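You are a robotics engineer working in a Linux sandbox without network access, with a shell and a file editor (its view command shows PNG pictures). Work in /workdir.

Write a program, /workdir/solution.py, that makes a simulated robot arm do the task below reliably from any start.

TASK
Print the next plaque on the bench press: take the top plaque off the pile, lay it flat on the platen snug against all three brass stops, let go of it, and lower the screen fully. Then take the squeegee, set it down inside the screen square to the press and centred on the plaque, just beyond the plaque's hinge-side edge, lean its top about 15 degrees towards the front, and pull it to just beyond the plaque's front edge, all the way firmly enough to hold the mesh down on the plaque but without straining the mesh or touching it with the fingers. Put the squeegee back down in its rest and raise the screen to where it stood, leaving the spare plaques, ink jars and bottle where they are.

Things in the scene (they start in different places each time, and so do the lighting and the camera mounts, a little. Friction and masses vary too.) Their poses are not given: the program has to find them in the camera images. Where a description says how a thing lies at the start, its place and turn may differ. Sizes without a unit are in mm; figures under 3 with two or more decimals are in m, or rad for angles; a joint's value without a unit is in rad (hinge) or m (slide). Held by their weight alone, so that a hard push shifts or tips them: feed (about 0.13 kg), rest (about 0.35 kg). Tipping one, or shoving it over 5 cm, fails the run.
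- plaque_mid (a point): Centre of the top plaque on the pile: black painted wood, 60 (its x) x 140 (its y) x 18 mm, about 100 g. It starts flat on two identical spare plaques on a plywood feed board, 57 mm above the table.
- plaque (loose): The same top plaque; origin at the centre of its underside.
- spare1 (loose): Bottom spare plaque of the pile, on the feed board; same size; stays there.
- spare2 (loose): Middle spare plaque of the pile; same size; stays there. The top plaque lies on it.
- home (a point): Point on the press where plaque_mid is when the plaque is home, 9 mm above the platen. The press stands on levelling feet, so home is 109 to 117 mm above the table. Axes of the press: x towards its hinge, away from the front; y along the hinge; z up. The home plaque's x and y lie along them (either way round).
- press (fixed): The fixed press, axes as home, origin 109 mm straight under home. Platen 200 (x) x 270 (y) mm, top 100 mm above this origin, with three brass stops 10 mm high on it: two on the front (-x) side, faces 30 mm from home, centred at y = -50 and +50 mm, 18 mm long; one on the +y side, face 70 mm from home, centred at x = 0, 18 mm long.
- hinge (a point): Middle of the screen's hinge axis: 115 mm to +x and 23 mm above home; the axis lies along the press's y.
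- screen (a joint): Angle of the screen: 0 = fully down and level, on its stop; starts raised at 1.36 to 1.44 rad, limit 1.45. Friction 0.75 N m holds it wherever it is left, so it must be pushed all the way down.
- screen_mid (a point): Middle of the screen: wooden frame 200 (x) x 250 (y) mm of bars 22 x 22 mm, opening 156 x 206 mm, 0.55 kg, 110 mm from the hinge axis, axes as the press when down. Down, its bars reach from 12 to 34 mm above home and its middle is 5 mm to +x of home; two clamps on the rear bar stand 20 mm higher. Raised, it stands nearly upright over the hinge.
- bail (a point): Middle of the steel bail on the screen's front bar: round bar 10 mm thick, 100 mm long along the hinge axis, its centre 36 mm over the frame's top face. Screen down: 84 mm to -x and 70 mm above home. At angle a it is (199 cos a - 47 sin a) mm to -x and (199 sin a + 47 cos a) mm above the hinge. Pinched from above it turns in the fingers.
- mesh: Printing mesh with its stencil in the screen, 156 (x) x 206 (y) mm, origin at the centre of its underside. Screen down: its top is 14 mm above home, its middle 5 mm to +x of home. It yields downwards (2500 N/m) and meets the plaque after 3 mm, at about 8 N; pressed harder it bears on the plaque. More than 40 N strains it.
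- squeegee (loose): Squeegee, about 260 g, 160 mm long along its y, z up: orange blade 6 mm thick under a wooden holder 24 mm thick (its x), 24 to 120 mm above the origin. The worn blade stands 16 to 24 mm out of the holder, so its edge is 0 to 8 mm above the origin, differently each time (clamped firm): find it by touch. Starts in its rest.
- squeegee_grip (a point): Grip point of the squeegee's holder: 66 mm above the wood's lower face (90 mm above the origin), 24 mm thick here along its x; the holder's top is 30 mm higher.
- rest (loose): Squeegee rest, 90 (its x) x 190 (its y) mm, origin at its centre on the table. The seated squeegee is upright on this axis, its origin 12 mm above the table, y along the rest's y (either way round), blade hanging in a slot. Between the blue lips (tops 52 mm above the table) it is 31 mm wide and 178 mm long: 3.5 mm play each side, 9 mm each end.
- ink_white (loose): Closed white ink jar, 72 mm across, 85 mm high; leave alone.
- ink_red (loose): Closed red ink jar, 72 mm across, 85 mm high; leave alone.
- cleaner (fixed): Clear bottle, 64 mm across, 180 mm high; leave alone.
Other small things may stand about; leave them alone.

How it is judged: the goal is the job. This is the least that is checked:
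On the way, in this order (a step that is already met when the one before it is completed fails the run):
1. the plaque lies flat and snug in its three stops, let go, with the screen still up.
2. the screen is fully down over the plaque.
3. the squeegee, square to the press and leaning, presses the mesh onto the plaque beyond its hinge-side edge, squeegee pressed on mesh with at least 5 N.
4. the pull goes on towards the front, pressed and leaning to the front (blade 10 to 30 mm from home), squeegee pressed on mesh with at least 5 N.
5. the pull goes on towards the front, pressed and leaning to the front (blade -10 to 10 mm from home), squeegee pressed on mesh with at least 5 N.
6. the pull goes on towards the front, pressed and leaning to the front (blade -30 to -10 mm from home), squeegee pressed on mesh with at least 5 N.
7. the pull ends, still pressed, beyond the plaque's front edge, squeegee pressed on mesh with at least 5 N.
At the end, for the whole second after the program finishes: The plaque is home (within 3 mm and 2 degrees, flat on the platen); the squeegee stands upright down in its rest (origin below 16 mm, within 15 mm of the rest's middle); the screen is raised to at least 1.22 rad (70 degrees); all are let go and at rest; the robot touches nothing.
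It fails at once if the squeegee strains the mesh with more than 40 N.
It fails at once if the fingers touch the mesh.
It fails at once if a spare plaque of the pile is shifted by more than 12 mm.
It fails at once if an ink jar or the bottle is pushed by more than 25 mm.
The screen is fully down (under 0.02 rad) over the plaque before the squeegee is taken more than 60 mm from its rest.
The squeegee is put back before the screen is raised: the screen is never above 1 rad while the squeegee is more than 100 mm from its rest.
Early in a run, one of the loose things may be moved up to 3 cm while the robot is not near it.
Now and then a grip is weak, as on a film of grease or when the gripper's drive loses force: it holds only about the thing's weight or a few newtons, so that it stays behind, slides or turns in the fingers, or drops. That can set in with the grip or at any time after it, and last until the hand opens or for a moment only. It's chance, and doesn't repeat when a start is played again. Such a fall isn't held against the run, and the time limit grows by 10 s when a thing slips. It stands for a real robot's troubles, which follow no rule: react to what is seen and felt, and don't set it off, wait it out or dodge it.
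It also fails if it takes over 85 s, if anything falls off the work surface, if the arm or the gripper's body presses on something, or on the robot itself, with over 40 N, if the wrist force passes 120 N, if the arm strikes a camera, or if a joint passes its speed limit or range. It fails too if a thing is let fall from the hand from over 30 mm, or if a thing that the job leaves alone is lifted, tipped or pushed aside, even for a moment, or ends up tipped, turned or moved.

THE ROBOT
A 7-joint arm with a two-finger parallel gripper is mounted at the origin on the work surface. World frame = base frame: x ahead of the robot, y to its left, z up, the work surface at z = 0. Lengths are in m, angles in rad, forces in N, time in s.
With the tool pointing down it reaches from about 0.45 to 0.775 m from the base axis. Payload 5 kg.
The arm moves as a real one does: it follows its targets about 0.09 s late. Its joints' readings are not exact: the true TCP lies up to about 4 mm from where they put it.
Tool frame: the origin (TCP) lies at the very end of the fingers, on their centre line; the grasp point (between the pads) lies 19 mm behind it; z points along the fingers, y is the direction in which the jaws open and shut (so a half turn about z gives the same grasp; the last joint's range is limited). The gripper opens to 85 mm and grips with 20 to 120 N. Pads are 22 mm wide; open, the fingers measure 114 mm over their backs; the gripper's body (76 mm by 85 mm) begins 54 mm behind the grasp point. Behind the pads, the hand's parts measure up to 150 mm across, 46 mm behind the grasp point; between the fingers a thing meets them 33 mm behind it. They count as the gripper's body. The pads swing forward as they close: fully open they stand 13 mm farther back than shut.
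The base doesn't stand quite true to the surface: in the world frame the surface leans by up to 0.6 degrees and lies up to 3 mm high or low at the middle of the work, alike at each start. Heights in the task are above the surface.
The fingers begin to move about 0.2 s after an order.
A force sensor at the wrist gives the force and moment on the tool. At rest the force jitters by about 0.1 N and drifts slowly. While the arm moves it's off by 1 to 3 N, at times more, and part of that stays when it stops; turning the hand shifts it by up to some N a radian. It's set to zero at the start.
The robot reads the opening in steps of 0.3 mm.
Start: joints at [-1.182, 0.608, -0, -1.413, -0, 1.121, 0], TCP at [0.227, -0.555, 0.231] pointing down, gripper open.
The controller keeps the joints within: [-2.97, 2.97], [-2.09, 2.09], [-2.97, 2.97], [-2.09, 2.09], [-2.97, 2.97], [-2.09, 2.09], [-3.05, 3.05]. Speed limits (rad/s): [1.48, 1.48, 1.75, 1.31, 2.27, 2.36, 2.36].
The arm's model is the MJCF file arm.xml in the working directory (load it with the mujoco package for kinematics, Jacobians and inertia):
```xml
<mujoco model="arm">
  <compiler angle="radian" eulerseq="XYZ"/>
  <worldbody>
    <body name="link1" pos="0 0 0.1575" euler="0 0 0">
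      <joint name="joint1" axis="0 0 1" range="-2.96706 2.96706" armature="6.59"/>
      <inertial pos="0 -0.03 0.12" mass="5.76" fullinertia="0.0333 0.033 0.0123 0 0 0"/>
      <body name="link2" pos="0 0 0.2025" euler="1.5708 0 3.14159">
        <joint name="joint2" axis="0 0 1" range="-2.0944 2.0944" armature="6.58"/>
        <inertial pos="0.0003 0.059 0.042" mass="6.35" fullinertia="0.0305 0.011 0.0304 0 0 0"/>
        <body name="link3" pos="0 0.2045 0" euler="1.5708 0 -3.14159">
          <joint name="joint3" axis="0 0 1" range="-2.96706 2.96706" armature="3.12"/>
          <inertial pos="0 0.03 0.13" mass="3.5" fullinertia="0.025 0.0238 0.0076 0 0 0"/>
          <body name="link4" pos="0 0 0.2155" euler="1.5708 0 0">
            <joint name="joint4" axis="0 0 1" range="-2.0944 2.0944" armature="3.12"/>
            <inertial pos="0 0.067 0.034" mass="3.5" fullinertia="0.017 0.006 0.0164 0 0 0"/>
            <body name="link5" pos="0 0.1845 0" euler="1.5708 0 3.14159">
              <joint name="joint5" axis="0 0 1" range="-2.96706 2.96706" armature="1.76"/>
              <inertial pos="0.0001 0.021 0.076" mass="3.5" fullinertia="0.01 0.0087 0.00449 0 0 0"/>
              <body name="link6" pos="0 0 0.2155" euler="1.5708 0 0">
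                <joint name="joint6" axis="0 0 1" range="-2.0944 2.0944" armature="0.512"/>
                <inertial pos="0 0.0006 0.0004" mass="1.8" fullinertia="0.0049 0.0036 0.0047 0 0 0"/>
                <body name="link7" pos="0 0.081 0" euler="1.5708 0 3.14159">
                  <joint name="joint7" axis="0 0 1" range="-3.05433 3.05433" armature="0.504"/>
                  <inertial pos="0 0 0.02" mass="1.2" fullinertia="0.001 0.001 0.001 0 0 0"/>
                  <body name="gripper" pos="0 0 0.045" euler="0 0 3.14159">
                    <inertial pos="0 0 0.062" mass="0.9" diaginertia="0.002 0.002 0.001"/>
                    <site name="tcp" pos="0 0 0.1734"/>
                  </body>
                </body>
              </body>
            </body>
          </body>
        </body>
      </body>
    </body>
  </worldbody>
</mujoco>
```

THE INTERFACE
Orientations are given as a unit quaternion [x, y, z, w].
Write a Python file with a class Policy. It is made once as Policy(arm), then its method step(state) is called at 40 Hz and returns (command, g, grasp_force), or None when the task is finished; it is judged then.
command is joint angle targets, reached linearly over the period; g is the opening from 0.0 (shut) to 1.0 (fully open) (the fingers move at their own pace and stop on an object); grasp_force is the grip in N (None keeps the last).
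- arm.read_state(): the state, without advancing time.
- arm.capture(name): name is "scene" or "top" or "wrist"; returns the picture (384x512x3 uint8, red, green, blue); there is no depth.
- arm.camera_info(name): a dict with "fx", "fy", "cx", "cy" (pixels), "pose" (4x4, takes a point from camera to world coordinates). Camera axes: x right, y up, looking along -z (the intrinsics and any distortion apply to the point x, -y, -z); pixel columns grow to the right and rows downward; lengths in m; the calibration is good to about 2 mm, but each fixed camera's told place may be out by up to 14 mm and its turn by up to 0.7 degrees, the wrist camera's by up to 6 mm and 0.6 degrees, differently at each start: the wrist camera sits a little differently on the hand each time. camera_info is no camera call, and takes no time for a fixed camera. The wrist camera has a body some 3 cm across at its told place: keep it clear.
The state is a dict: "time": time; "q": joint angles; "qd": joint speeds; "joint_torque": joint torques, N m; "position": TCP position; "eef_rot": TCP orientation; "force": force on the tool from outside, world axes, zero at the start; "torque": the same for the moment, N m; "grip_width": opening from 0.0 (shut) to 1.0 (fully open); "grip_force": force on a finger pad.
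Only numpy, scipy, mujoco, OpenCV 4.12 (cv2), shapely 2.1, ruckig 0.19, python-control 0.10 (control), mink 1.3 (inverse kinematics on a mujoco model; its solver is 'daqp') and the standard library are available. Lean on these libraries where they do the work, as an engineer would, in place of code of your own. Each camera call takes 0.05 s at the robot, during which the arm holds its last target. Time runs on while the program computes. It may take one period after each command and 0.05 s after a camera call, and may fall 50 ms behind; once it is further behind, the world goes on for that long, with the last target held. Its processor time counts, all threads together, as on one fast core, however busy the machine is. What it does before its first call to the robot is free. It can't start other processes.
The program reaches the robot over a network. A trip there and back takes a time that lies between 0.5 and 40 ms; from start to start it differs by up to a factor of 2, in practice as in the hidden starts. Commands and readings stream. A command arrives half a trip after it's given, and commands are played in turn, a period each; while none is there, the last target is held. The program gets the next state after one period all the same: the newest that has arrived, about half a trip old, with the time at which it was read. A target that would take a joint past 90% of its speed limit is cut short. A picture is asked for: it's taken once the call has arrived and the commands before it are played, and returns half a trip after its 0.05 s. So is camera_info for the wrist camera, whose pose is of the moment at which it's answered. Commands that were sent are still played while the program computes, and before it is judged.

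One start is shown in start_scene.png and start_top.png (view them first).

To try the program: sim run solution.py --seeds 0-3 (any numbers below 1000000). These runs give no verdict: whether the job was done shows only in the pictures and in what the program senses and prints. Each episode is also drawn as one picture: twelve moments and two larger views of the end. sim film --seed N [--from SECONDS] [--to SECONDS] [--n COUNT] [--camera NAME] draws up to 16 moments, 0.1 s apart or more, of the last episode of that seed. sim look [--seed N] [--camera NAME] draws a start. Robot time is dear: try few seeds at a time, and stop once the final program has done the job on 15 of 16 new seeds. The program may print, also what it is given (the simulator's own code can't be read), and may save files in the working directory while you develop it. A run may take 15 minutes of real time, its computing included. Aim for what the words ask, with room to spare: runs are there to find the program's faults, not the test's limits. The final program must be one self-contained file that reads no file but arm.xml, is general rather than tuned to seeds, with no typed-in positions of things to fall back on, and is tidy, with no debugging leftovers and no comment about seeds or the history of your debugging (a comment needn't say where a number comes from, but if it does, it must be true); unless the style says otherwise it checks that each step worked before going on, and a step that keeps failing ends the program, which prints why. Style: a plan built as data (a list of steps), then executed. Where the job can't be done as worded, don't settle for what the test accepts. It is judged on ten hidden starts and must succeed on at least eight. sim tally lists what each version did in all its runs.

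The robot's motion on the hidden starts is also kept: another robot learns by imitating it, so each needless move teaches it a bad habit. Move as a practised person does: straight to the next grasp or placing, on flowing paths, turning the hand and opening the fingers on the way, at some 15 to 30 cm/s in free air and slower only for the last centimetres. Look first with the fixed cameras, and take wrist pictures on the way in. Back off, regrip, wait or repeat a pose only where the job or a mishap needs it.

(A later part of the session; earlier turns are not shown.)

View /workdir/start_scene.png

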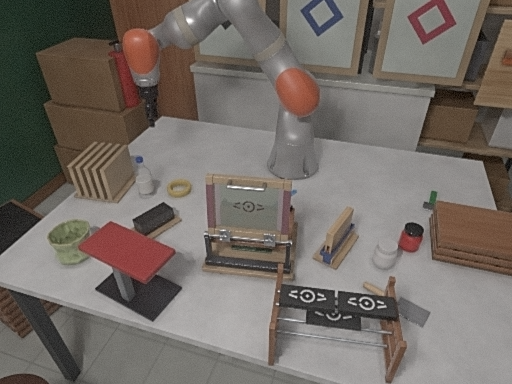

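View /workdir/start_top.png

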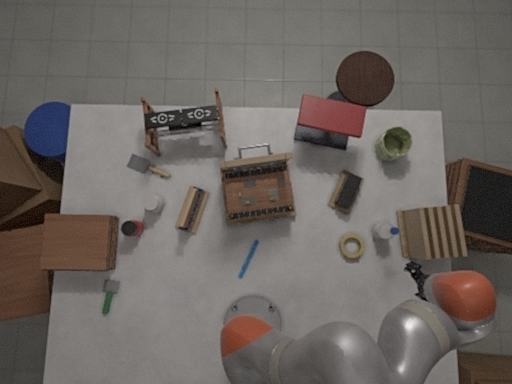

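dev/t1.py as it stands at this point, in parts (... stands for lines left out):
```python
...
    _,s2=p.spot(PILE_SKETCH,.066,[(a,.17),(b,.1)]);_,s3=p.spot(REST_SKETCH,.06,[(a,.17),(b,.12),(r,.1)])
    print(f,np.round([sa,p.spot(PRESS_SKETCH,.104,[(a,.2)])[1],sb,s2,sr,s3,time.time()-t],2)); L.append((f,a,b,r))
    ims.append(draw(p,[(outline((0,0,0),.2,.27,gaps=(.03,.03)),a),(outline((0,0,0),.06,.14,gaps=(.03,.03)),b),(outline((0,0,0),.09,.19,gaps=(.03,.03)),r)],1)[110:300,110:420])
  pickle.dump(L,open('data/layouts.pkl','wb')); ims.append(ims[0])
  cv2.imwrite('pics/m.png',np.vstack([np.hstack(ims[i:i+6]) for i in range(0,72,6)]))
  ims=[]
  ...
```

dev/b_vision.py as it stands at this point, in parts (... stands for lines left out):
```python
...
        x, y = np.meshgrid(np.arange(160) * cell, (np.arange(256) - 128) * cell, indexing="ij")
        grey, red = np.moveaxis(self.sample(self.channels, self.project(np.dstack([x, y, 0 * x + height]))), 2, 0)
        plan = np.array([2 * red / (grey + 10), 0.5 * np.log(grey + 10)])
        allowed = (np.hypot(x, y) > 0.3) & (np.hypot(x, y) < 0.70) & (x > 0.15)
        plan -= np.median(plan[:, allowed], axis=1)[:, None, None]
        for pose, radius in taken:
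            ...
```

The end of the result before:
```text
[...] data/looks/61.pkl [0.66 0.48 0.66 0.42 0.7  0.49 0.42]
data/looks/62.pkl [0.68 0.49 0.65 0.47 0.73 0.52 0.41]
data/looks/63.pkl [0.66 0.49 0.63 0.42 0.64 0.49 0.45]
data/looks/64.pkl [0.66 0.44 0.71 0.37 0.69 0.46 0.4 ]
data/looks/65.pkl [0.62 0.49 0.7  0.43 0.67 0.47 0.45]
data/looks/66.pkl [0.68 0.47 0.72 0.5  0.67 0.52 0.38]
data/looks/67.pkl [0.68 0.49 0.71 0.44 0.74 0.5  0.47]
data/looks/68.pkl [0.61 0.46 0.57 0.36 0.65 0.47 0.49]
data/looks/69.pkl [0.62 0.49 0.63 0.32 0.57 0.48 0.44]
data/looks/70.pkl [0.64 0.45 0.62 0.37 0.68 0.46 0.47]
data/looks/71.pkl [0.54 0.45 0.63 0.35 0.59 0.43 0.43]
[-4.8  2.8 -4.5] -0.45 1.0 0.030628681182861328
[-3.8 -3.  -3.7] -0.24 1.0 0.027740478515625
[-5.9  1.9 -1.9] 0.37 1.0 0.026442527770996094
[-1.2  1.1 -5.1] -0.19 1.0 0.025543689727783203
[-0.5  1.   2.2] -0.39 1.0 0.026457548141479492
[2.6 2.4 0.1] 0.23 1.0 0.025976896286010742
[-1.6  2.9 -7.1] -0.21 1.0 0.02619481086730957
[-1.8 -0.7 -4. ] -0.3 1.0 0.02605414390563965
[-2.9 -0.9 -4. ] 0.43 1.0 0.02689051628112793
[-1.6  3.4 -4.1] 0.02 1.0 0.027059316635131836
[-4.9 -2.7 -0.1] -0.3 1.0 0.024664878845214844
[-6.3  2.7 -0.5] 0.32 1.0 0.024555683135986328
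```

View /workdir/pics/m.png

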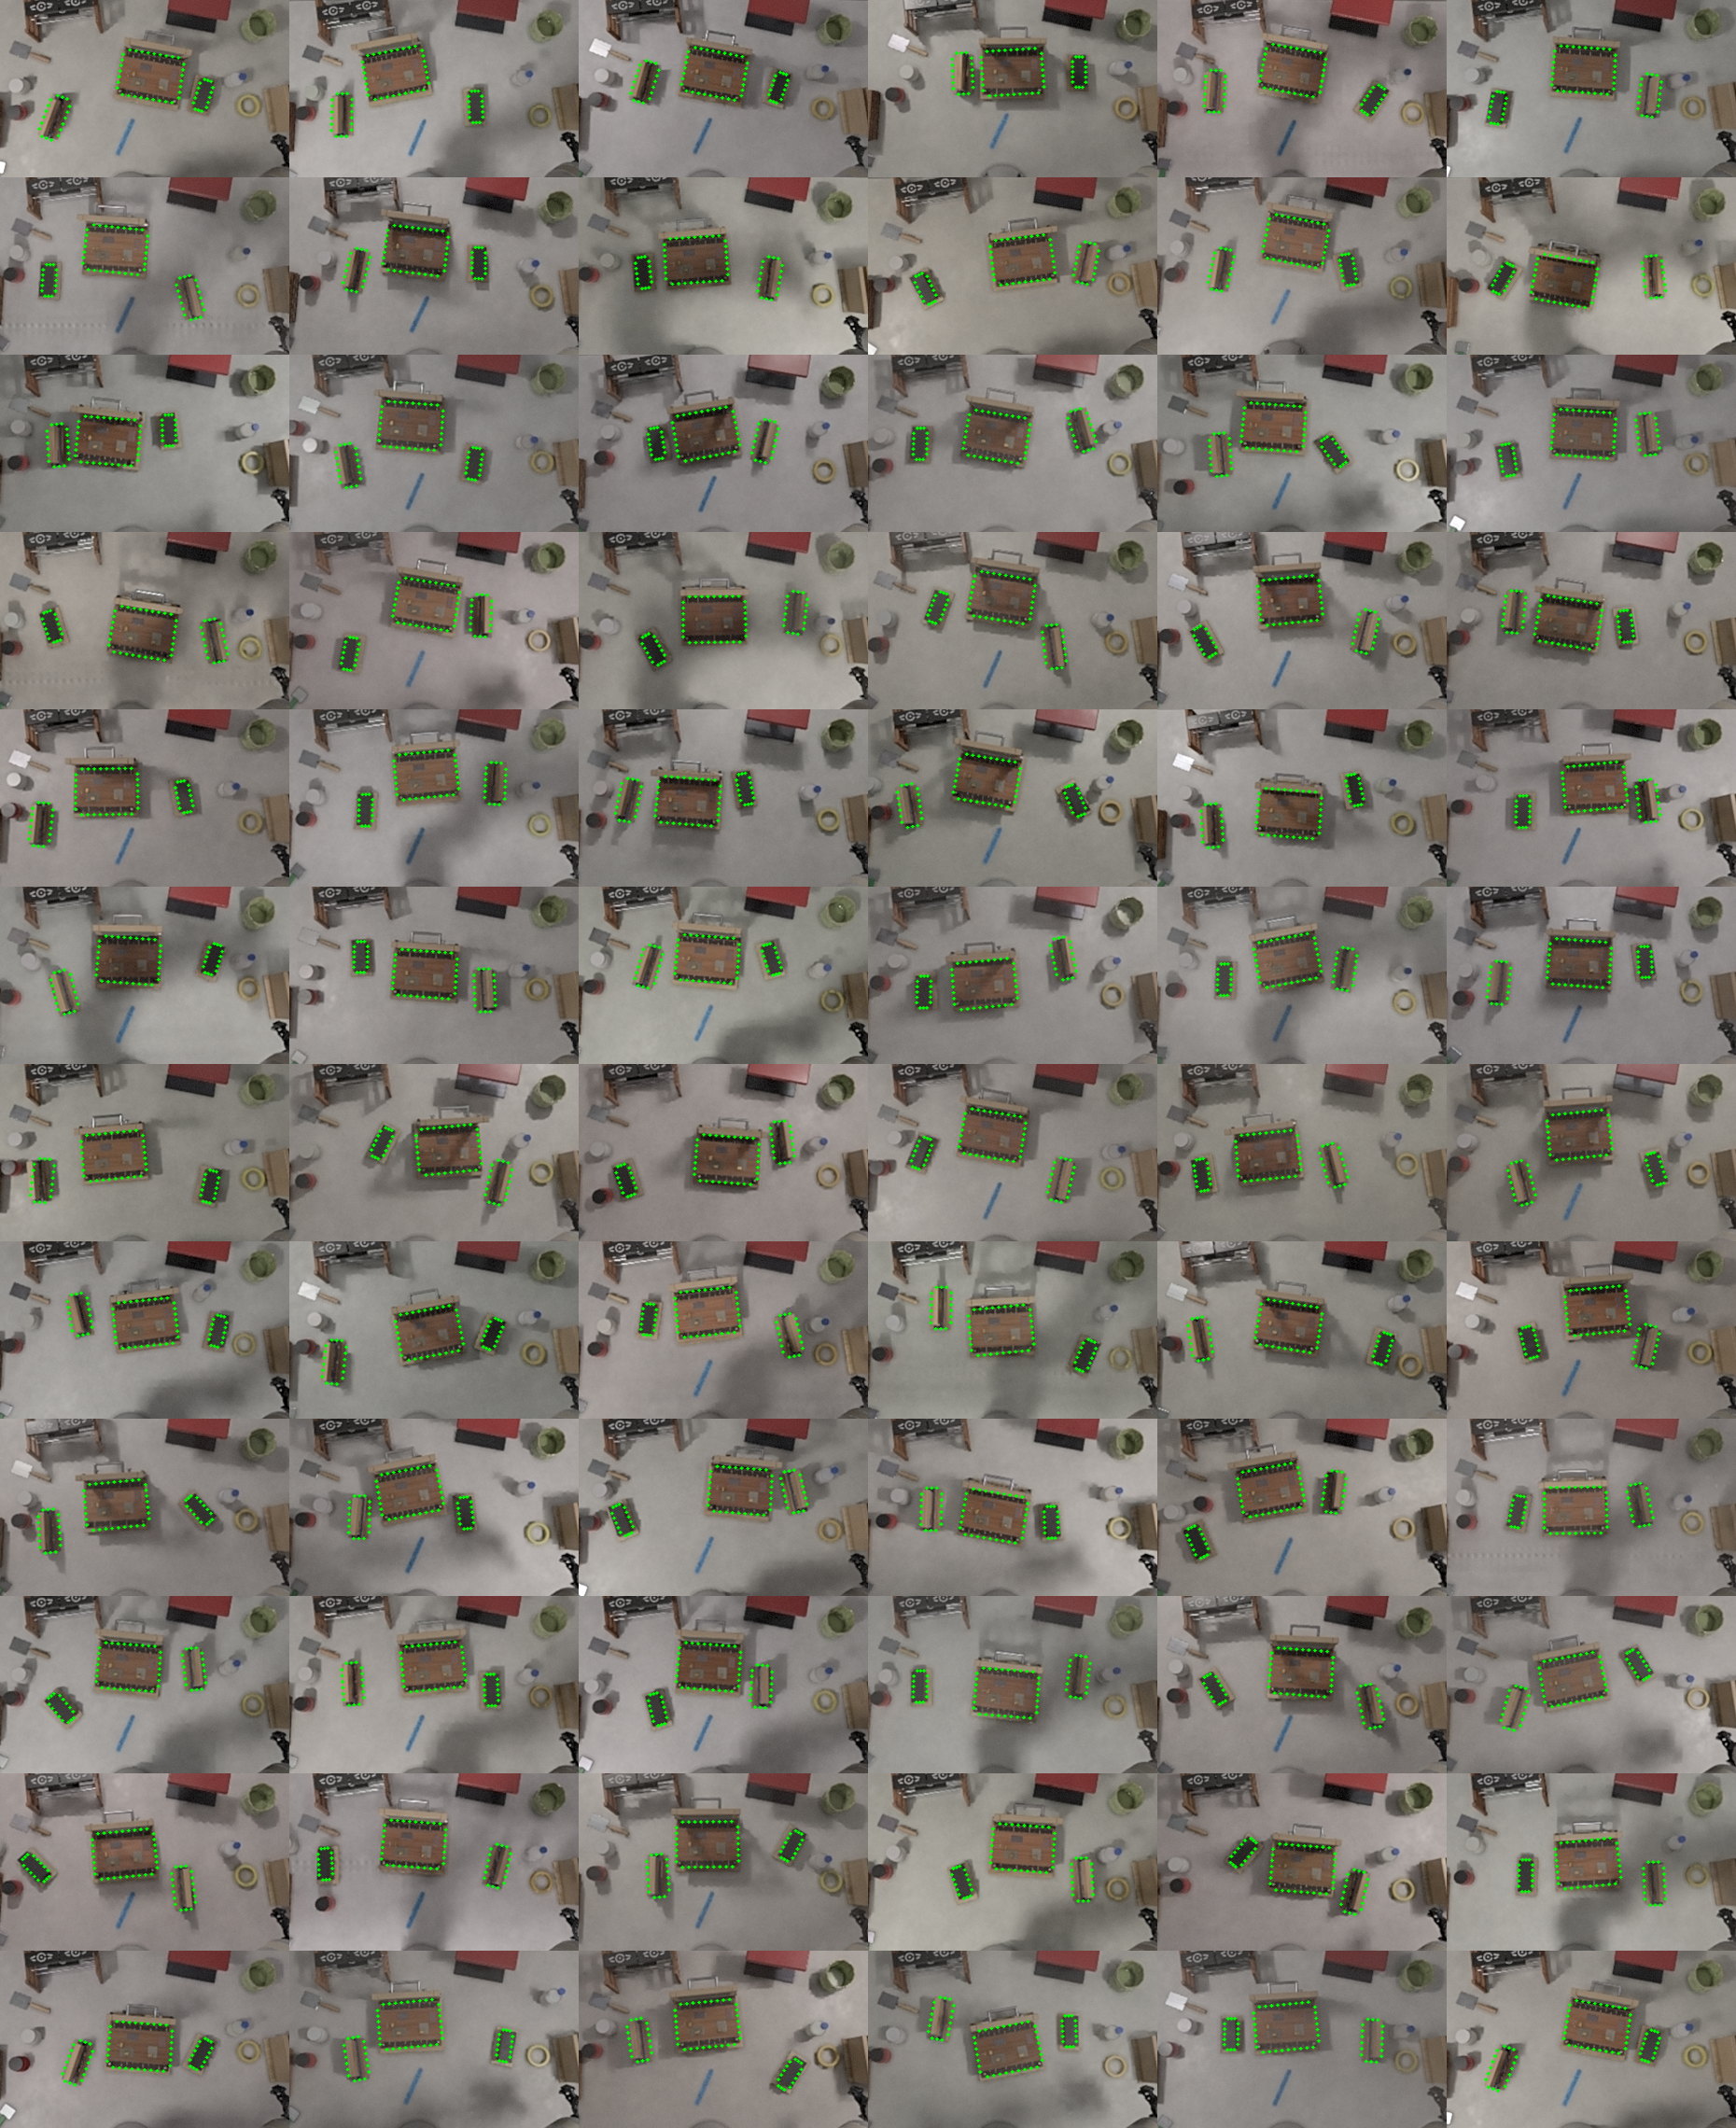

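```bash
cd /workdir; cat > dev/c_motion.py <<'E'
# ---------------------------------------------------------------- motion

def profile(distance, angle, speed):
    """Smooth progress from 0 to 1: (function of time, duration, time taken to gather speed)."""
    request, course = ruckig.InputParameter(1), ruckig.Trajectory(1)
    request.target_position = [1.0]
    request.max_velocity, request.max_acceleration, request.max_jerk = (
        [1 / max(distance / linear, angle / angular, 1e-4)]
        for linear, angular in ((speed, 1.2), (0.9, 3.5), (7.0, 25.0)))
    ruckig.Ruckig(1).calculate(request, course)
    return (lambda t: course.at_time(np.clip(t, 0, course.duration))[0][0],
            course.duration, sum(course.profiles[0][0].t[:3]))


class Robot:
    """Cartesian moves, touch and the wrist camera. Moves are generators of commands."""

    def __init__(self, arm):
        model = mujoco.MjModel.from_xml_path("arm.xml")
        self.arm = arm
        self.joints = mink.Configuration(model)
        self.tcp_task = mink.FrameTask("tcp", "site", position_cost=1.0, orientation_cost=0.08)
        self.elbow_task = mink.PostureTask(model, cost=0.002 * np.eye(7)[2])
        self.elbow_task.set_target(np.zeros(7))
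        self.limits = [mink.ConfigurationLimit(model, min_distance_from_limits=0.012)]
        self.state = self.q = self.goal = self.mount = self.lens = None
        self.opening, self.squeeze = JAW_SPAN, 40.0

    def update(self, state):
        self.state = state
        if self.q is None:
            self.q, self.goal = np.array(state["q"]), self.tool

    @property
    def tool(self):
        return frame(self.state["position"], Rotation.from_quat(self.state["eef_rot"]).as_rotvec())

    @property
    def force(self):
        return np.array(self.state["force"])

    @property
    def width(self):
        return self.state["grip_width"] * JAW_SPAN

    def solve(self, pose, rounds=2):
        self.joints.update(self.q)
        self.tcp_task.set_target(mink.SE3.from_matrix(pose))
        for _ in range(rounds):
            change = mink.solve_ik(self.joints, [self.tcp_task, self.elbow_task], 1.0, "daqp",
                                   damping=1e-6, limits=self.limits)
            self.joints.integrate_inplace(change, min(1.0, 0.4 / (abs(change).max() + 1e-9)))
        return self.joints.q.copy()

    def reaches(self, pose):
        """Whether the arm can take a pose, with the wrist neither straight nor at its limit."""
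        q = self.solve(pose, rounds=12)
        return norm(self.tcp_task.compute_error(self.joints)) < 0.003 and 0.25 < q[5] < 2.05

    def command(self):
        return self.q, self.opening / JAW_SPAN, self.squeeze

    def wait(self, seconds, until=lambda: False):
        for _ in range(round(seconds / DT)):
            if until():
                return
            yield self.command()

    def follow(self, path, duration, until=lambda t: False):
        """Track path(t), slowing its clock where a joint would run fast. True if `until` ended it."""
        t, rate = 0.0, 1.0
        while t < duration:
            t += rate * DT
            self.goal = path(t)
            change = self.solve(self.goal) - self.q
            load = max(abs(change / (JOINT_SPEED * DT)).max(), 1e-6)
            self.q = self.q + change * min(1.0, 0.85 / load)
            rate = np.clip(rate * 0.72 / load, 0.1, min(1.0, rate + 0.05))
            yield self.command()
            if until(t):
                return True
        return False

    def route(self, legs):
        """A path through legs (pose, speed), each begun while the one before is slowing down.
        Returns the path and the time at which each leg ends."""
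        start, pieces, ends, braking = self.goal, [], [0.0], 0.0
        for before, (pose, speed) in zip([start] + [leg[0] for leg in legs], legs):
            offset, rotvec = pose[:3, 3] - before[:3, 3], rotvec_of(pose @ inv(before))
            progress, duration, ramp = profile(norm(offset), norm(rotvec * (2, 2, 1)), speed)
            begin = ends[-1] - min(braking, ramp)
            pieces.append((begin, progress, offset, rotvec))
            ends.append(begin + duration)
            braking = ramp

        def path(t):
            pose = start.copy()
            for begin, progress, offset, rotvec in pieces:
                share = progress(t - begin)
                pose[:3, 3] += share * offset
                pose[:3, :3] = turn(*share * rotvec)[:3, :3] @ pose[:3, :3]
            return pose
        return path, ends

    def move(self, *legs, watch=lambda: None):
        """Move through free air. `watch` is called every period and may raise a Mishap."""
        path, ends = self.route(legs)
        limit = max(25.0, norm(self.force) + 10)
        if (yield from self.follow(path, ends[-1], lambda t: watch() or norm(self.force) > limit)):
            self.goal = self.tool
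            yield from self.follow(lambda t: shift(*self.force * 1e-5) @ self.goal, 0.3)
            raise Mishap("the hand ran into something")

    def touch(self, *legs, force, watch=lambda: None):
        """Move through legs until `force` opposes the last one, and stop there. True if it did."""
        path, ends = self.route(legs)
        direction = legs[-1][0][:3, 3] - (legs[-2][0] if legs[1:] else self.goal)[:3, 3]
        direction /= norm(direction)
        first = unloaded = self.force

        def felt(t):
            nonlocal unloaded
            watch()
            if t < ends[-2]:
                unloaded = 0.7 * unloaded + 0.3 * self.force
                return (first - self.force) @ direction > force + 8
            return (unloaded - self.force) @ direction > force

        touched = yield from self.follow(path, ends[-1] + 0.15, felt)
        if touched:
            self.goal = shift(*direction * ((self.tool - self.goal)[:3, 3] @ direction)) @ self.goal
            self.q = self.solve(self.goal)
        return touched

    def grip(self, thickness, squeeze):
        """Close the fingers; True if they stop on something of that thickness."""
        self.opening, self.squeeze = 0.0, squeeze
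        widths = []

        def stopped():
            widths.append(self.width)
            return len(widths) > 4 and abs(widths[-5] - self.width) < 0.0004 and self.width < thickness + 0.004
        yield from self.wait(0.25)
        yield from self.wait(1.5, stopped)
        return self.holds(thickness)

    def holds(self, thickness):
        return abs(self.width - thickness) < 0.004

    def release(self, opening):
        clear = min(self.width + 0.008, opening - 0.001)
        self.opening = opening
        yield from self.wait(1.0, lambda: self.width > clear)

    def calibrate(self):
        """Find where the wrist camera sits on the hand from its view of the open fingers."""
        image, self.lens = self.arm.capture("wrist"), self.arm.camera_info("wrist")
        told = inv(self.tool) @ self.lens["pose"]
        picture, edges = Picture(image, self.lens, told), fingertip_edges()
        guess = picture.search(edges, [shift(z=z) for z in (-0.006, -0.002, 0.002, 0.006)], 0.011, 0.001)
        error, share = picture.fit(edges, guess, (0.005, 0.005, 0.005, 0, 0, 0.01))
        self.mount = inv(error) @ told
        return share > 0.6

    def look(self):
        """A wrist picture from where the last move ended, with the fingers left out."""
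        yield from self.wait(0.3, lambda: norm((self.tool - self.goal)[:3, 3]) < 0.0006)
        image = self.arm.capture("wrist")
        yield self.command()
        picture = Picture(image, self.lens, self.tool @ self.mount)
        for side in (-1, 1):
            finger = self.tool @ shift(y=side * self.width / 2, z=-0.013 * (self.width / JAW_SPAN) ** 2.5)
            picture.ignore(finger @ shift(y=side * 0.006, z=-0.019), (0.024, 0.015, 0.040))
            picture.ignore(finger @ shift(y=side * 0.015, z=-0.052), (0.040, 0.034, 0.030))
        return picture


E
cat > dev/d_job.py <<'E'
# ---------------------------------------------------------------- the job

PLAQUE_GRIP = shift(z=-0.008) @ DOWN    # the fingertips end some 6 mm above the plaque's underside

# Ways to hold the squeegee, plainest first: (slant of the hand along the holder, distance from its
# middle, lean in the pull), in degrees and mm. On a press close to the robot only a slanted hand
# keeps the wrist far enough from the shoulder for the elbow's range.
SQUEEGEE_HOLDS = [(0, 0, 15), (10, 0, 15), (20, 0, 15), (30, 0, 15), (30, 0, 13.5), (30, 25, 13.5),
                  (35, 45, 13.5), (35, 45, 12), (42, 48, 12), (50, 50, 12), (56, 52, 12)]


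def squeegee_grip(slant, offset):
    """The tool in the squeegee's frame: high on the holder, so that the fingers pass over the bail."""
    return shift(y=offset, z=HOLDER_TOP - 0.015) @ turn(x=-slant) @ DOWN @ shift(z=0.015)


def confirm(condition, why, resume=None):
    if not condition:
        raise Mishap(why, resume)


class Job:
    """What is known about the bench, and the actions that the plan is made of."""

    def __init__(self, robot):
        self.robot = robot
        self.press = self.plaque = self.pile = self.rest = self.squeegee = None     # poses
        self.screen = SCREEN_UP
        self.plaque_way = self.squeegee_way = None      # none or half a turn on the press
        self.hold = self.lean = self.blade = self.unloaded = None

    def holding(self, thickness, what, resume):
        return lambda: confirm(self.robot.holds(thickness), f"the {what} slipped from the fingers", resume)

    def survey(self):
        arm = self.robot.arm
        info = arm.camera_info("top")
        picture = Picture(arm.capture("top"), info, info["pose"])
        confirm(self.robot.calibrate(), "the wrist camera does not show the fingertips")
        press, press_score = picture.spot(PRESS_SKETCH, HOME_HEIGHT + PLATEN_Z)
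        pile, pile_score = picture.spot(PILE_SKETCH, PILE_HEIGHT, [(press, 0.17)])
        rest, rest_score = picture.spot(REST_SKETCH, 0.06, [(press, 0.17), (pile, 0.12)])
        confirm(min(press_score, pile_score, rest_score) > 0.4, "press, pile and rest are not all in view")
        self.press = outward(press, 0) @ shift(z=-PLATEN_Z)
        self.plaque = self.pile = outward(pile, 1)
        self.rest = outward(rest, 1) @ shift(z=-0.06)
        self.plaque_way = turn(z=np.pi * ((inv(self.press) @ pile)[1, 3] < 0))
        yield self.robot.command()

    def past_screen(self, start, end):
        """Legs from start to end that pass in front of the raised screen, high enough for the elbow."""
        a, b = ((inv(self.press) @ pose)[:3, 3] for pose in (start, end))
        corners = []
        for x, y, _ in (a, b):
            near_side = box(-0.05, 0.1 * np.sign(y), 0.3, 0.22 * np.sign(y))
            if abs(y) > 0.15 and x > -0.05 and LineString([a, b]).intersects(near_side):
                corners.append((-0.06, np.clip(y, -0.2, 0.2), max(a[2], b[2])))
        points = apply(self.press, [a, *corners, b])
        if LineString(points).distance(Point(0, 0)) < 0.4 and a[1] * b[1] < -0.15 ** 2:
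            points = points if corners else np.linspace(*points, 3)
            radius = LineString(points).distance(Point(0, 0))
            points[1:-1, 2] = np.maximum(points[1:-1, 2], SHOULDER[2] - HAND_LENGTH + np.sqrt(0.42 ** 2 - radius ** 2))
        shares = np.cumsum(norm(np.diff(points, axis=0), axis=1))
        rotvec = rotvec_of(end @ inv(start))
        return [(frame(point, rotvec * share / shares[-1]) @ turn(*rotvec_of(start)), FAST)
                for point, share in zip(points[1:], shares)]

    # -- plaque

    def find_plaque(self):
        robot = self.robot
        robot.opening = JAW_SPAN
        yield from robot.move(*self.past_screen(robot.goal, self.plaque @ shift(y=0.012, z=0.11) @ DOWN))
        picture = yield from robot.look()
        plaque, share = picture.locate(PLAQUE_EDGES, self.plaque, 0.057, 0.25, (0.01, 0.01, 0.003, 0, 0, 0.1))
        if share > 0.4:
            self.plaque = plaque
        confirm(share > 0.7, "the plaque's outline is not clear")

    def grip_plaque(self):
        robot, grip = self.robot, self.plaque @ PLAQUE_GRIP
        yield from robot.move((shift(z=0.03) @ grip, FAST), (grip, NEAR))
        confirm((yield from robot.grip(PLAQUE[0], 50.0)), "the fingers missed the plaque", "find the plaque")

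    def carry_plaque(self):
        robot = self.robot
        view = self.press @ shift(-0.02, 0, 0.062) @ self.plaque_way @ shift(y=0.06) @ PLAQUE_GRIP
        lifted = shift(z=view[2, 3] - robot.goal[2, 3]) @ robot.goal
        yield from robot.move((lifted, FAST), *self.past_screen(lifted, view),
                              watch=self.holding(PLAQUE[0], "plaque", "find the plaque"))

    def find_press(self):
        robot = self.robot
        picture = yield from robot.look()
        picture.ignore(robot.tool @ inv(PLAQUE_GRIP), PLAQUE + 0.004)
        press, share = picture.locate(PLATEN_EDGES, self.press, 0.042, 0.1, (0.01, 0.01, 0.005, 0, 0, 0.1))
        confirm(share > 0.6, "the platen's markings are not clear")
        self.rest = shift(*(press - self.press)[:2, 3]) @ self.rest     # the top camera's error
        self.press = press

    def seat_plaque(self):
        """Touch the platen beside the stops, then slide to the front stops and on to the side stop."""
        robot, (x, y, z) = self.robot, self.press[:3, :3].T
        beside = self.press @ shift(0.005, -0.006) @ self.plaque_way @ PLAQUE_GRIP
        watch = self.holding(PLAQUE[0], "plaque", "find the plaque")
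        yield from robot.touch((shift(z=0.022) @ beside, FAST), (shift(z=0.006) @ beside, NEAR),
                               (shift(z=-0.007) @ beside, TOUCH), force=3.0, watch=watch)
        eased = shift(*0.001 * z) @ robot.goal
        yield from robot.touch((eased, NEAR), (shift(*-0.011 * x) @ eased, TOUCH), force=4.0, watch=watch)
        eased = shift(*0.0003 * x) @ robot.goal
        yield from robot.touch((eased, NEAR), (shift(*0.014 * y) @ eased, TOUCH), force=4.0, watch=watch)
        yield from robot.release(0.074)

    def check_plaque(self):
        """Rise from the plaque and see that it lies in the stops."""
        robot = self.robot
        yield from robot.move((shift(z=0.02) @ robot.goal, NEAR),
                              (self.press @ shift(-0.01, 0, 0.08) @ self.plaque_way @ shift(y=0.02) @ DOWN, FAST))
        picture = yield from robot.look()
        press, press_share = picture.fit(PLATEN_EDGES, self.press, (0.005, 0.005, 0.005, 0.01, 0.01, 0.02))
        plaque, share = picture.locate(PLAQUE_EDGES, press, 0.03, 0.15, (0.01, 0.01, 0.003, 0, 0, 0.1))
        error = inv(press) @ plaque
        confirm(min(share, press_share) > 0.6, "the plaque is not seen on the platen")
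        self.plaque = levelled(plaque) @ self.plaque_way
        confirm(norm(error[:2, 3]) < 0.002 and abs(error[2, 3]) < 0.003 and abs(yaw_of(error)) < 0.02,
                "the plaque is not snug in its stops", "grip the plaque")

    # -- screen

    def screen_frame(self, angle):
        return self.press @ frame(HINGE, (0, angle, 0))

    def at_bail(self, angle, above=0.0, lean=0.0):
        """The tool pinching the bail, or above it, with its top leant towards the hinge."""
        bail = apply(frame(HINGE, (0, angle, 0)), BAIL)
        return self.press @ frame(bail, (0, lean, 0)) @ shift(z=above - 0.016) @ self.bail_way @ DOWN

    def bail_lean(self, angle, above=0.0):
        """The least lean that puts the bail in comfortable reach."""
        return next((lean for lean in sorted(np.arange(-0.3, 0.5, 0.02), key=abs)
                     if 0.43 < stretch(self.at_bail(angle, above, lean)) < 0.775), 0.0)

    def see_screen(self, doubt):
        picture = yield from self.robot.look()
        edges = screen_edges(picture.eye_in(self.screen_frame(self.screen)))
        angles = np.clip(self.screen + np.arange(-doubt, doubt, 0.01), 0, 1.45)
        guess = picture.search(edges, [self.screen_frame(angle) for angle in np.unique(angles)])
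        pose, share = picture.fit(edges, guess, (0.001, 0, 0.001, 0, 0.05, 0.005))
        confirm(share > 0.4, "the screen's bail is not clear")
        x, _, z = apply(inv(self.screen_frame(0)) @ pose, BAIL)
        self.screen = np.arctan2(z, -x) - np.arctan2(BAIL[2], -BAIL[0])

    def find_raised_bail(self):
        robot = self.robot
        self.bail_way = self.plaque_way
        view = self.at_bail(self.screen, 0.055, self.bail_lean(self.screen, 0.055))
        robot.opening = 0.030
        front = self.press @ shift(-0.005, 0, 0.27) @ self.bail_way @ DOWN
        yield from robot.move((front, FAST), (view, FAST))
        yield from self.see_screen(0.08)

    def grip_bail(self):
        robot, lean = self.robot, self.bail_lean(self.screen)
        yield from robot.move((self.at_bail(self.screen, 0.028, lean), FAST), (self.at_bail(self.screen, 0, lean), NEAR))
        confirm((yield from robot.grip(BAIL_THICKNESS, 30.0)), "the fingers missed the bail")

    def swing(self, target, onto_stop):
        """Take the bail round the hinge, giving way along the radius. True if the stop was felt."""
        robot, start, radius = self.robot, self.screen, norm(BAIL)
        leans = self.bail_lean(start), self.bail_lean(target)
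        progress, duration, _ = profile(abs(target - start) * radius, 0, 0.2)
        first = unloaded = robot.force
        give = 0.0

        def path(t):
            nonlocal give
            creep = onto_stop * max(0, t - duration + 0.1) * TOUCH / radius
            self.screen = start + (target - start) * progress(t) - creep
            spoke = self.screen_frame(self.screen)[:3, :3] @ BAIL / radius
            strain = (robot.force - first) @ spoke
            give = np.clip(give + 2e-4 * DT * (strain - np.clip(strain, -3, 3)), -0.006, 0.006)
            return shift(*give * spoke) @ self.at_bail(self.screen, 0, np.interp(progress(t), (0, 1), leans))

        def stopped(t):
            nonlocal unloaded
            confirm(robot.holds(BAIL_THICKNESS), "the bail slipped from the fingers")
            if t < duration - 0.2:
                unloaded = 0.8 * unloaded + 0.2 * robot.force
                return False
            return onto_stop and (robot.force - unloaded)[2] > 6

        return (yield from robot.follow(path, duration + onto_stop * 0.012 / TOUCH, stopped))

    def lower_screen(self):
        robot = self.robot
        felt = yield from self.swing(0.02, onto_stop=True)
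        yield from robot.release(0.05)
        confirm(felt and self.screen < 0.02, "the screen did not come down on its stop")
        self.screen = 0.0

    def return_to_bail(self):
        robot = self.robot
        self.bail_way = turn(z=np.pi * ((inv(self.press) @ self.rest)[1, 3] < 0))
        view = self.at_bail(self.screen, 0.055, self.bail_lean(self.screen))
        robot.opening = 0.04
        yield from robot.move((view, FAST))

    def raise_screen(self):
        robot = self.robot
        yield from self.swing(self.stood, onto_stop=False)
        yield from robot.release(0.028)
        yield from robot.move((self.at_bail(self.screen, 0.055, self.bail_lean(self.screen, 0.055)), NEAR))
        yield from self.see_screen(0.3)
        confirm(abs(self.screen - self.stood) < 0.08, "the screen is not back where it stood")

    # -- squeegee

    def see_squeegee(self, reach):
        """Locate the rest and the squeegee in it."""
        picture = yield from self.robot.look()
        seated = HOLDER_EDGES._replace(points=HOLDER_EDGES.points + (0, 0, SEAT_HEIGHT))
        rest = self.rest
        for span, swing in ((reach, 0.25), (0.009, 0.05)):
            edges = join([rest_edges(picture.eye_in(rest)), seated])
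            rest = picture.search(edges, [rest @ turn(z=a) for a in np.linspace(-swing, swing, 9)], span)
        rest, rest_share = picture.fit(rest_edges(picture.eye_in(rest)), rest, (0.01, 0.01, 0.004, 0, 0, 0.1))
        squeegee, share = picture.locate(HOLDER_EDGES, rest @ shift(z=SEAT_HEIGHT), 0.003, 0,
                                         (0.004, 0.01, 0.002, 0, 0, 0.03))
        confirm(min(share, rest_share) > 0.5, "the squeegee is not seen in its rest")
        self.rest, self.squeegee = rest, squeegee

    def over_rest(self):
        return self.rest @ shift(y=0.015, z=0.23) @ DOWN

    def find_squeegee(self):
        robot = self.robot
        robot.opening = 0.06
        yield from robot.move((shift(z=0.05) @ robot.goal, FAST), (self.over_rest(), FAST))
        yield from self.see_squeegee(0.051)

    def on_mesh(self, x, lean=0.0, depth=0.0):
        """The tool when the blade's edge is `x` from home and `depth` under the slack mesh's top."""
        edge = self.press @ shift(x, 0, 0.014 - depth + 0.003 * np.sin(lean)) @ turn(y=-lean)
        return edge @ shift(z=-self.blade) @ self.squeegee_way @ self.hold

    def aloft(self, tool):
        """The pose above `tool` at which the blade passes over the lowered screen and its bail."""
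        return shift(z=self.press[2, 3] + 0.088 - (tool @ inv(self.hold))[2, 3]) @ tool

    def choose_hold(self):
        self.blade = 0.008
        for slant, offset, lean in SQUEEGEE_HOLDS:
            options = []
            for side in (-1, 1):
                for way in (0, np.pi):
                    self.hold = squeegee_grip(side * np.radians(slant), side * offset / 1000)
                    self.squeegee_way, self.lean = turn(z=way), np.radians(lean)
                    take, end = self.squeegee @ self.hold, self.on_mesh(-STROKE, self.lean, 0.004)
                    poses = take, self.aloft(take), end
                    if all(0.418 < stretch(pose) < 0.805 for pose in poses):
                        options.append((side, norm(rotvec_of(end @ inv(take))), self.hold, self.squeegee_way, poses))
            for *_, self.hold, self.squeegee_way, poses in sorted(options, key=lambda option: option[:2]):
                if all(map(self.robot.reaches, poses)):
                    return
        raise Mishap("no hold on the squeegee reaches both its rest and the end of the pull")

    def grip_squeegee(self):
        robot = self.robot
        self.choose_hold()
        grip = self.squeegee @ self.hold
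        robot.opening = 0.05
        yield from robot.move((shift(z=0.045) @ grip, FAST), (grip, NEAR))
        confirm((yield from robot.grip(HOLDER[0], 110.0)), "the fingers missed the squeegee", "find the squeegee")

    def set_blade(self):
        """Carry the squeegee over and find the worn blade's edge by touching the mesh."""
        robot = self.robot
        self.blade = 0.0
        touched = yield from robot.touch(
            (self.aloft(robot.goal), FAST), (self.aloft(self.on_mesh(STROKE)), FAST),
            (self.on_mesh(STROKE, depth=-0.004), 0.2), (self.on_mesh(STROKE, depth=0.015), TOUCH),
            force=4.0, watch=self.holding(HOLDER[0], "squeegee", "find the squeegee"))
        confirm(touched, "the blade did not meet the mesh")
        self.unloaded = robot.force[2] - 4.3
        self.blade = self.on_mesh(STROKE, depth=4.0 / 2500)[2, 3] - robot.goal[2, 3]

    def pull(self):
        """Lean the squeegee about its edge while pressing harder, then pull at an even force."""
        robot = self.robot
        leaning, lean_time, _ = profile(0, 3 * self.lean, NEAR)
        pulling, pull_time, _ = profile(2 * STROKE, 0, 0.06)
        begin, depth, forces = lean_time + 0.1, 4.0 / 2500, []

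        def path(t):
            nonlocal depth
            force = robot.force[2] - self.unloaded
            depth += DT * 3e-4 * (PRINT_FORCE - force)
            if t > begin:
                forces.append(force)
            return self.on_mesh(STROKE * (1 - 2 * pulling(t - begin)), self.lean * leaning(t), depth)

        yield from robot.follow(path, begin + pull_time + 0.1)
        confirm(min(forces) > 9, "the mesh was not held down all the way")

    def replace_squeegee(self):
        robot = self.robot
        seat = self.squeegee @ self.hold
        lifted = self.aloft(self.on_mesh(-STROKE + 0.01))
        touched = yield from robot.touch(
            (lifted, 0.2), (self.aloft(seat), FAST), (shift(z=0.05) @ seat, FAST), (shift(z=0.005) @ seat, 0.08),
            (shift(z=-0.006) @ seat, TOUCH), force=4.0, watch=self.holding(HOLDER[0], "squeegee", "find the squeegee"))
        confirm(touched and robot.goal[2, 3] < seat[2, 3] + 0.004, "the squeegee did not go down into its rest")
        yield from robot.release(0.05)
        yield from robot.move((shift(z=0.045) @ seat, FAST), (self.over_rest(), FAST))
        yield from self.see_squeegee(0.009)

    def note_screen(self):
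        self.stood = self.screen
        yield from ()


Step = namedtuple("Step", "name action")

PLAN = [
    Step("survey the bench", Job.survey),
    Step("find the plaque", Job.find_plaque),
    Step("grip the plaque", Job.grip_plaque),
    Step("carry the plaque", Job.carry_plaque),
    Step("find the press", Job.find_press),
    Step("seat the plaque", Job.seat_plaque),
    Step("check the plaque", Job.check_plaque),
    Step("find the bail", Job.find_raised_bail),
    Step("note", Job.note_screen),
    Step("grip the bail", Job.grip_bail),
    Step("lower the screen", Job.lower_screen),
    Step("find the squeegee", Job.find_squeegee),
    Step("grip the squeegee", Job.grip_squeegee),
    Step("set the blade down", Job.set_blade),
    Step("pull", Job.pull),
    Step("put the squeegee back", Job.replace_squeegee),
    Step("return to the bail", Job.return_to_bail),
    Step("grip the bail again", Job.grip_bail),
    Step("raise the screen", Job.raise_screen),
]
TRIES = 1


def execute(plan, job):
    """Run the steps in turn. A mishap goes back to the step it names; a step that keeps failing ends the run."""
    names, failures, index = [step.name for step in plan], Counter(), 0
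    while index < len(plan):
        step = plan[index]
        try:
            yield from step.action(job)
            index += 1
        except Mishap as mishap:
            failures[step.name] += 1
            if failures[step.name] >= TRIES:
                print(f"Stopped: could not {step.name}: {mishap}.")
                return
            print(f"Trying again to {step.name}: {mishap}.")
            index = names.index(mishap.resume or step.name)
    print("The plaque is printed.")


class Policy:
    def __init__(self, arm):
        self.robot = Robot(arm)
        self.commands = execute(PLAN, Job(self.robot))

    def step(self, state):
        self.robot.update(state)
        return next(self.commands, None)
E
sed -i 's/np.hypot(x, y) < 0.70/np.hypot(x, y) < 0.69/' dev/b_vision.py
cat > dev/log_tail.py <<'E'

# ---- development logging
import pickle, os, time as _time
LOG={'st':[],'pics':[],'steps':[],'ov':[]}; CUR={}
def _f(p): return f"{(p[:3,3]*1e3).round(1)} {np.degrees(rotvec_of(p)).round(2)}"
_fit=Picture.fit
def fit(self,e,g,s):
    p,q=_fit(self,e,g,s); print(f"   fit n={len(e.points)} {_f(p)} q={q:.2f}")
    LOG['pics'].append((CUR['step'],self.image.astype('u1'),self.pose,self.clear,tuple(e),g,p,q,self.project(apply(p,e.points)),CUR['robot'].tool)); return p,q
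Picture.fit=fit
_touch=Robot.touch
def touch(self,*a,**k):
    r=yield from _touch(self,*a,**k); print(f"   touch {r} t={self.state['time']:.2f} in press {((inv(CUR['job'].press)@self.tool)[:3,3]*1e3).round(1)} F={self.force.round(1)}"); return r
Robot.touch=touch
def _wrap(s):
    def act(job,*a):
        CUR['job']=job; CUR['step']=s.name; t=job.robot.state['time']; LOG['steps'].append((t,s.name))
        print(f"{t:.2f} {s.name} w={job.robot.width*1e3:.1f} scr={job.screen:.3f}"+(f" hold {_f(job.hold@inv(DOWN))} lean {np.degrees(job.lean):.1f} blade {job.blade*1e3:.1f}" if s.name.startswith('pull') else ''))
        yield from s.action(job,*a)
    return s._replace(action=act)
PLAN=[_wrap(s) for s in PLAN]
_P=Policy
class Policy(_P):
    def step(self,st):
        CUR['robot']=self.robot
        try: c=_P.step(self,st)
        except Exception:
            import traceback; print(traceback.format_exc()); c=None
        LOG['st'].append((st,self.robot.goal,self.robot.opening))
        if 'f' not in CUR:
            n=len(os.listdir('data/logs')); CUR['f']=open(f'data/logs/{n}_{os.urandom(1).hex()}.pkl','wb'); print('log',CUR['f'].name)
        if c is None or len(LOG['st'])>=8:
            LOG['press']=CUR['job'].press; pickle.dump(LOG,CUR['f']); CUR['f'].flush()
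            for k in ('st','pics','steps'): LOG[k]=[]
        return c
E
cat > dev/build.sh <<'E'
cd /workdir; cat dev/a_head.py dev/b_vision.py dev/c_motion.py dev/d_job.py > solution.py; cat solution.py dev/log_tail.py > dev/logged.py
E
cat > dev/show.py <<'E'
import sys,pickle,glob,cv2,numpy as np
import matplotlib; matplotlib.use('Agg'); import matplotlib.pyplot as plt
def load(n):
    f=open(glob.glob(f'/workdir/data/logs/{n}*.pkl' if '_' in n else f'/workdir/data/logs/{n}_*.pkl')[0],'rb'); L={'st':[],'pics':[],'steps':[]}
    while True:
        try: d=pickle.load(f)
        except Exception: return L
        for k in('st','pics','steps'): L[k]+=d[k]
        L['press']=d['press']
if __name__=='__main__':
    L=load(sys.argv[1]); ims=[];last=None
    for name,im,pose,clear,e,g,p,q,uv,tool in L['pics']:
        if last is None or not np.array_equal(im,last):
            o=im[...,::-1].copy(); o[...,2][clear==0]=110; ims.append(o); cv2.putText(o,name,(5,15),0,.5,(0,255,255))
        last=im
        for u in uv: cv2.circle(o,tuple(int(v) for v in u*16),12,(0,255,0),-1,cv2.LINE_AA,4)
    while len(ims)%3: ims.append(ims[0]*0)
    cv2.imwrite('/workdir/pics/w.png',np.vstack([np.hstack(ims[i:i+3]) for i in range(0,len(ims),3)]))
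    G=lambda k:np.array([s[0][k] for s in L['st']]); t=G('time'); R=L['press'][:3,:3]; o=L['press'][:3,3]
    m=(t>=float(sys.argv[2]))&(t<=float(sys.argv[3])) if sys.argv[2:] else t>-1
    fig,ax=plt.subplots(5,1,figsize=(18,13),sharex=True); P=(G('position')-o)@R*1e3; C=(np.array([s[1][:3,3] for s in L['st']])-o)@R*1e3
    ax[0].plot(t[m],P[m]);ax[0].plot(t[m],C[m],':');ax[1].plot(t[m],(G('force')@R)[m]);ax[2].plot(t[m],(G('torque')@R)[m])
    ax[3].plot(t[m],G('grip_width')[m]*85);ax[3].plot(t[m],G('grip_force')[m]);ax[4].plot(t[m][1:],np.linalg.norm(np.diff(P[m],axis=0),axis=1)/np.maximum(np.diff(t[m]),1e-3))
    for a in ax:a.grid()
    for s,n in L['steps']:
        if t[m][0]<=s<=t[m][-1]:
            for a in ax:a.axvline(s,c='k',lw=.5)
            ax[4].text(s,0,n,rotation=90)
    plt.tight_layout();plt.savefig('/workdir/pics/m.png')
E
mkdir -p data/logs; sh dev/build.sh
cat > dev/t2.py <<'E'
import sys,pickle,time; sys.path.insert(0,'.')
from solution import *
r=Robot(None); r.update(pickle.load(open('data/cap0.pkl','rb'))['st']); q0=r.q
for f,a,b,c in pickle.load(open('data/layouts.pkl','rb')):
    j=Job(r); j.press=shift(-.008)@outward(a,0)@shift(z=.009); j.rest=shift(-.008)@outward(c,1)@shift(z=-.06); j.squeegee=j.rest@shift(z=.012)
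    r.q=q0; r.q=r.solve(j.over_rest(),40); t=time.time()
    try: j.choose_hold(); s=f"slant {-np.degrees(rotvec_of(j.hold@inv(DOWN)))[0]:.0f} e {j.hold[1,3]*1e3:.0f} lean {np.degrees(j.lean):.1f} str {stretch(j.squeegee@j.hold):.3f}"
    except Mishap: s='NONE'
    if not s.startswith('slant -0') and not s.startswith('slant 0'): print(f,a[:2,3].round(2),round(np.degrees(yaw_of(j.press))),c[:2,3].round(2),round(np.degrees(yaw_of(j.rest))+90),s,round(time.time()-t,2))
print(np.max([[norm(x[:2,3]) for x in l[1:]] for l in pickle.load(open('data/layouts.pkl','rb'))],0))
E
python dev/t2.py; sim run dev/logged.py --seeds 2
```

```text
data/cap8.pkl [0.51 0.04] 5 [ 0.44 -0.29] -10 slant 30 e -7 lean 13.5 str 0.653 0.01
data/cap11.pkl [0.41 0.08] -10 [ 0.43 -0.32] 5 slant -30 e -18 lean 13.5 str 0.422 0.01
data/looks/12.pkl [0.5 0.1] -5 [0.49 0.32] 5 slant -20 e 5 lean 15.0 str 0.500 0.01
data/looks/14.pkl [0.53 0.01] 10 [ 0.5  -0.25] -15 slant -10 e 3 lean 15.0 str 0.509 0.0
data/looks/15.pkl [0.52 0.01] -10 [ 0.55 -0.38] 15 slant -20 e 5 lean 15.0 str 0.605 0.01
data/looks/17.pkl [ 0.53 -0.03] -5 [ 0.53 -0.32] 5 slant -20 e 5 lean 15.0 str 0.540 0.0
data/looks/18.pkl [ 0.44 -0.05] -10 [ 0.4  -0.37] 10 slant -42 e -38 lean 12.0 str 0.444 0.01
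data/looks/20.pkl [ 0.5  -0.02] 0 [ 0.53 -0.39] -10 slant -30 e -18 lean 13.5 str 0.507 0.01
data/looks/23.pkl [0.49 0.04] -10 [0.54 0.28] -5 slant -30 e 7 lean 15.0 str 0.489 0.0
data/looks/24.pkl [0.52 0.1 ] 0 [0.38 0.4 ] -5 slant -10 e 3 lean 15.0 str 0.518 0.0
data/looks/27.pkl [0.48 0.09] -5 [0.49 0.36] -10 slant -30 e 7 lean 15.0 str 0.516 0.0
data/looks/29.pkl [ 0.43 -0.01] -5 [0.38 0.34] 5 slant 42 e 38 lean 12.0 str 0.705 0.01
data/looks/32.pkl [ 0.5  -0.02] -5 [ 0.43 -0.29] 0 slant 30 e 18 lean 13.5 str 0.652 0.01
data/looks/34.pkl [0.46 0.06] 5 [ 0.57 -0.29] 10 slant -35 e -36 lean 12.0 str 0.486 0.01
data/looks/37.pkl [0.48 0.07] 5 [0.38 0.39] -5 slant -30 e -18 lean 13.5 str 0.453 0.01
data/looks/38.pkl [ 0.5  -0.13] 5 [ 0.36 -0.35] -15 slant -10 e 3 lean 15.0 str 0.454 0.0
data/looks/39.pkl [ 0.46 -0.08] -5 [ 0.54 -0.33] 5 slant -35 e -36 lean 13.5 str 0.476 0.01
data/looks/41.pkl [0.48 0.08] 5 [ 0.44 -0.2 ] 15 slant 30 e 18 lean 13.5 str 0.613 0.01
data/looks/43.pkl [ 0.52 -0.07] 5 [0.57 0.23] 10 slant -10 e 3 lean 15.0 str 0.560 0.0
data/looks/44.pkl [ 0.48 -0.04] 10 [0.36 0.38] -5 slant -30 e 7 lean 15.0 str 0.443 0.0
data/looks/46.pkl [ 0.49 -0.01] 5 [0.6  0.26] 0 slant -30 e 7 lean 13.5 str 0.519 0.01
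data/looks/47.pkl [ 0.51 -0.01] -10 [0.46 0.39] 10 slant -20 e 5 lean 15.0 str 0.518 0.0
data/looks/49.pkl [0.5  0.06] 5 [0.4  0.36] 5 slant -30 e 7 lean 13.5 str 0.426 0.0
data/looks/52.pkl [0.46 0.02] -10 [0.49 0.3 ] 0 slant -30 e -18 lean 13.5 str 0.436 0.01
data/looks/54.pkl [0.48 0.01] 0 [ 0.5  -0.28] 10 slant -35 e -36 lean 13.5 str 0.431 0.01
data/looks/58.pkl [ 0.46 -0.04] -5 [ 0.53 -0.36] -10 slant -42 e -38 lean 12.0 str 0.429 0.01
data/looks/60.pkl [0.52 0.02] 10 [0.4  0.28] -15 slant -20 e 5 lean 15.0 str 0.422 0.0
data/looks/61.pkl [0.53 0.02] 5 [ 0.38 -0.23] 5 slant 20 e -5 lean 15.0 str 0.519 0.0
data/looks/65.pkl [ 0.46 -0.07] -5 [ 0.36 -0.29] -15 slant 35 e 36 lean 13.5 str 0.653 0.01
data/looks/66.pkl [ 0.49 -0.05] 5 [ 0.4  -0.34] 0 slant -30 e 7 lean 15.0 str 0.421 0.0
data/looks/67.pkl [ 0.46 -0.04] -5 [0.4  0.23] -20 slant 42 e 38 lean 12.0 str 0.631 0.01
data/looks/70.pkl [ 0.45 -0.04] 10 [0.59 0.26] -10 slant -30 e -18 lean 13.5 str 0.510 0.01
[0.59475709 0.67563304 0.68231371]
seed 2: ran (11.42 s, 0.32 s of it while the program computed)
  peaks (forces smoothed over 0.04 s; joint_speed as a share of its limit): {'wrist_N': 33.66, 'joint_speed': 0.68}
  printed:
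    0.00 survey the bench w=84.9 scr=1.400
       fit n=76 [-5.9  1.9 -1.9] [0.   0.   0.38] q=1.00
    log data/logs/0_02.pkl
    0.41 find the plaque w=84.9 scr=1.400
       fit n=66 [ 500.2 -323.4   52.6] [  -0.     -0.   -109.07] q=1.00
    2.37 grip the plaque w=84.9 scr=1.400
    3.97 carry the plaque w=58.5 scr=1.400
    6.07 find the press w=58.5 scr=1.400
       fit n=326 [542.3 -19.2 113.6] [  0.     0.   -10.19] q=0.71
    6.22 seat the plaque w=58.5 scr=1.400
       touch True t=7.77 in press [  5.   -6.  -10.9] F=[-2.4  0.5 16.7]
       touch True t=8.22 in press [  1.6  -6.  -10. ] F=[ 3.  -0.4 -1.9]
       touch True t=8.82 in press [  1.8  -0.3 -10. ] F=[ -1.7 -11.3   0.2]
    9.12 check the plaque w=67.9 scr=1.400
       fit n=326 [543.2 -19.  109.6] [ 0.26  0.47 -9.9 ] q=0.91
       fit n=66 [540.3 -36.3 111.4] [  0.26   0.47 -10.06] q=0.59
    Stopped: could not check the plaque: the plaque is not seen on the platen.
seed 2 drawn, picture: /workdir/pics/film_14_2.png
1 run
```

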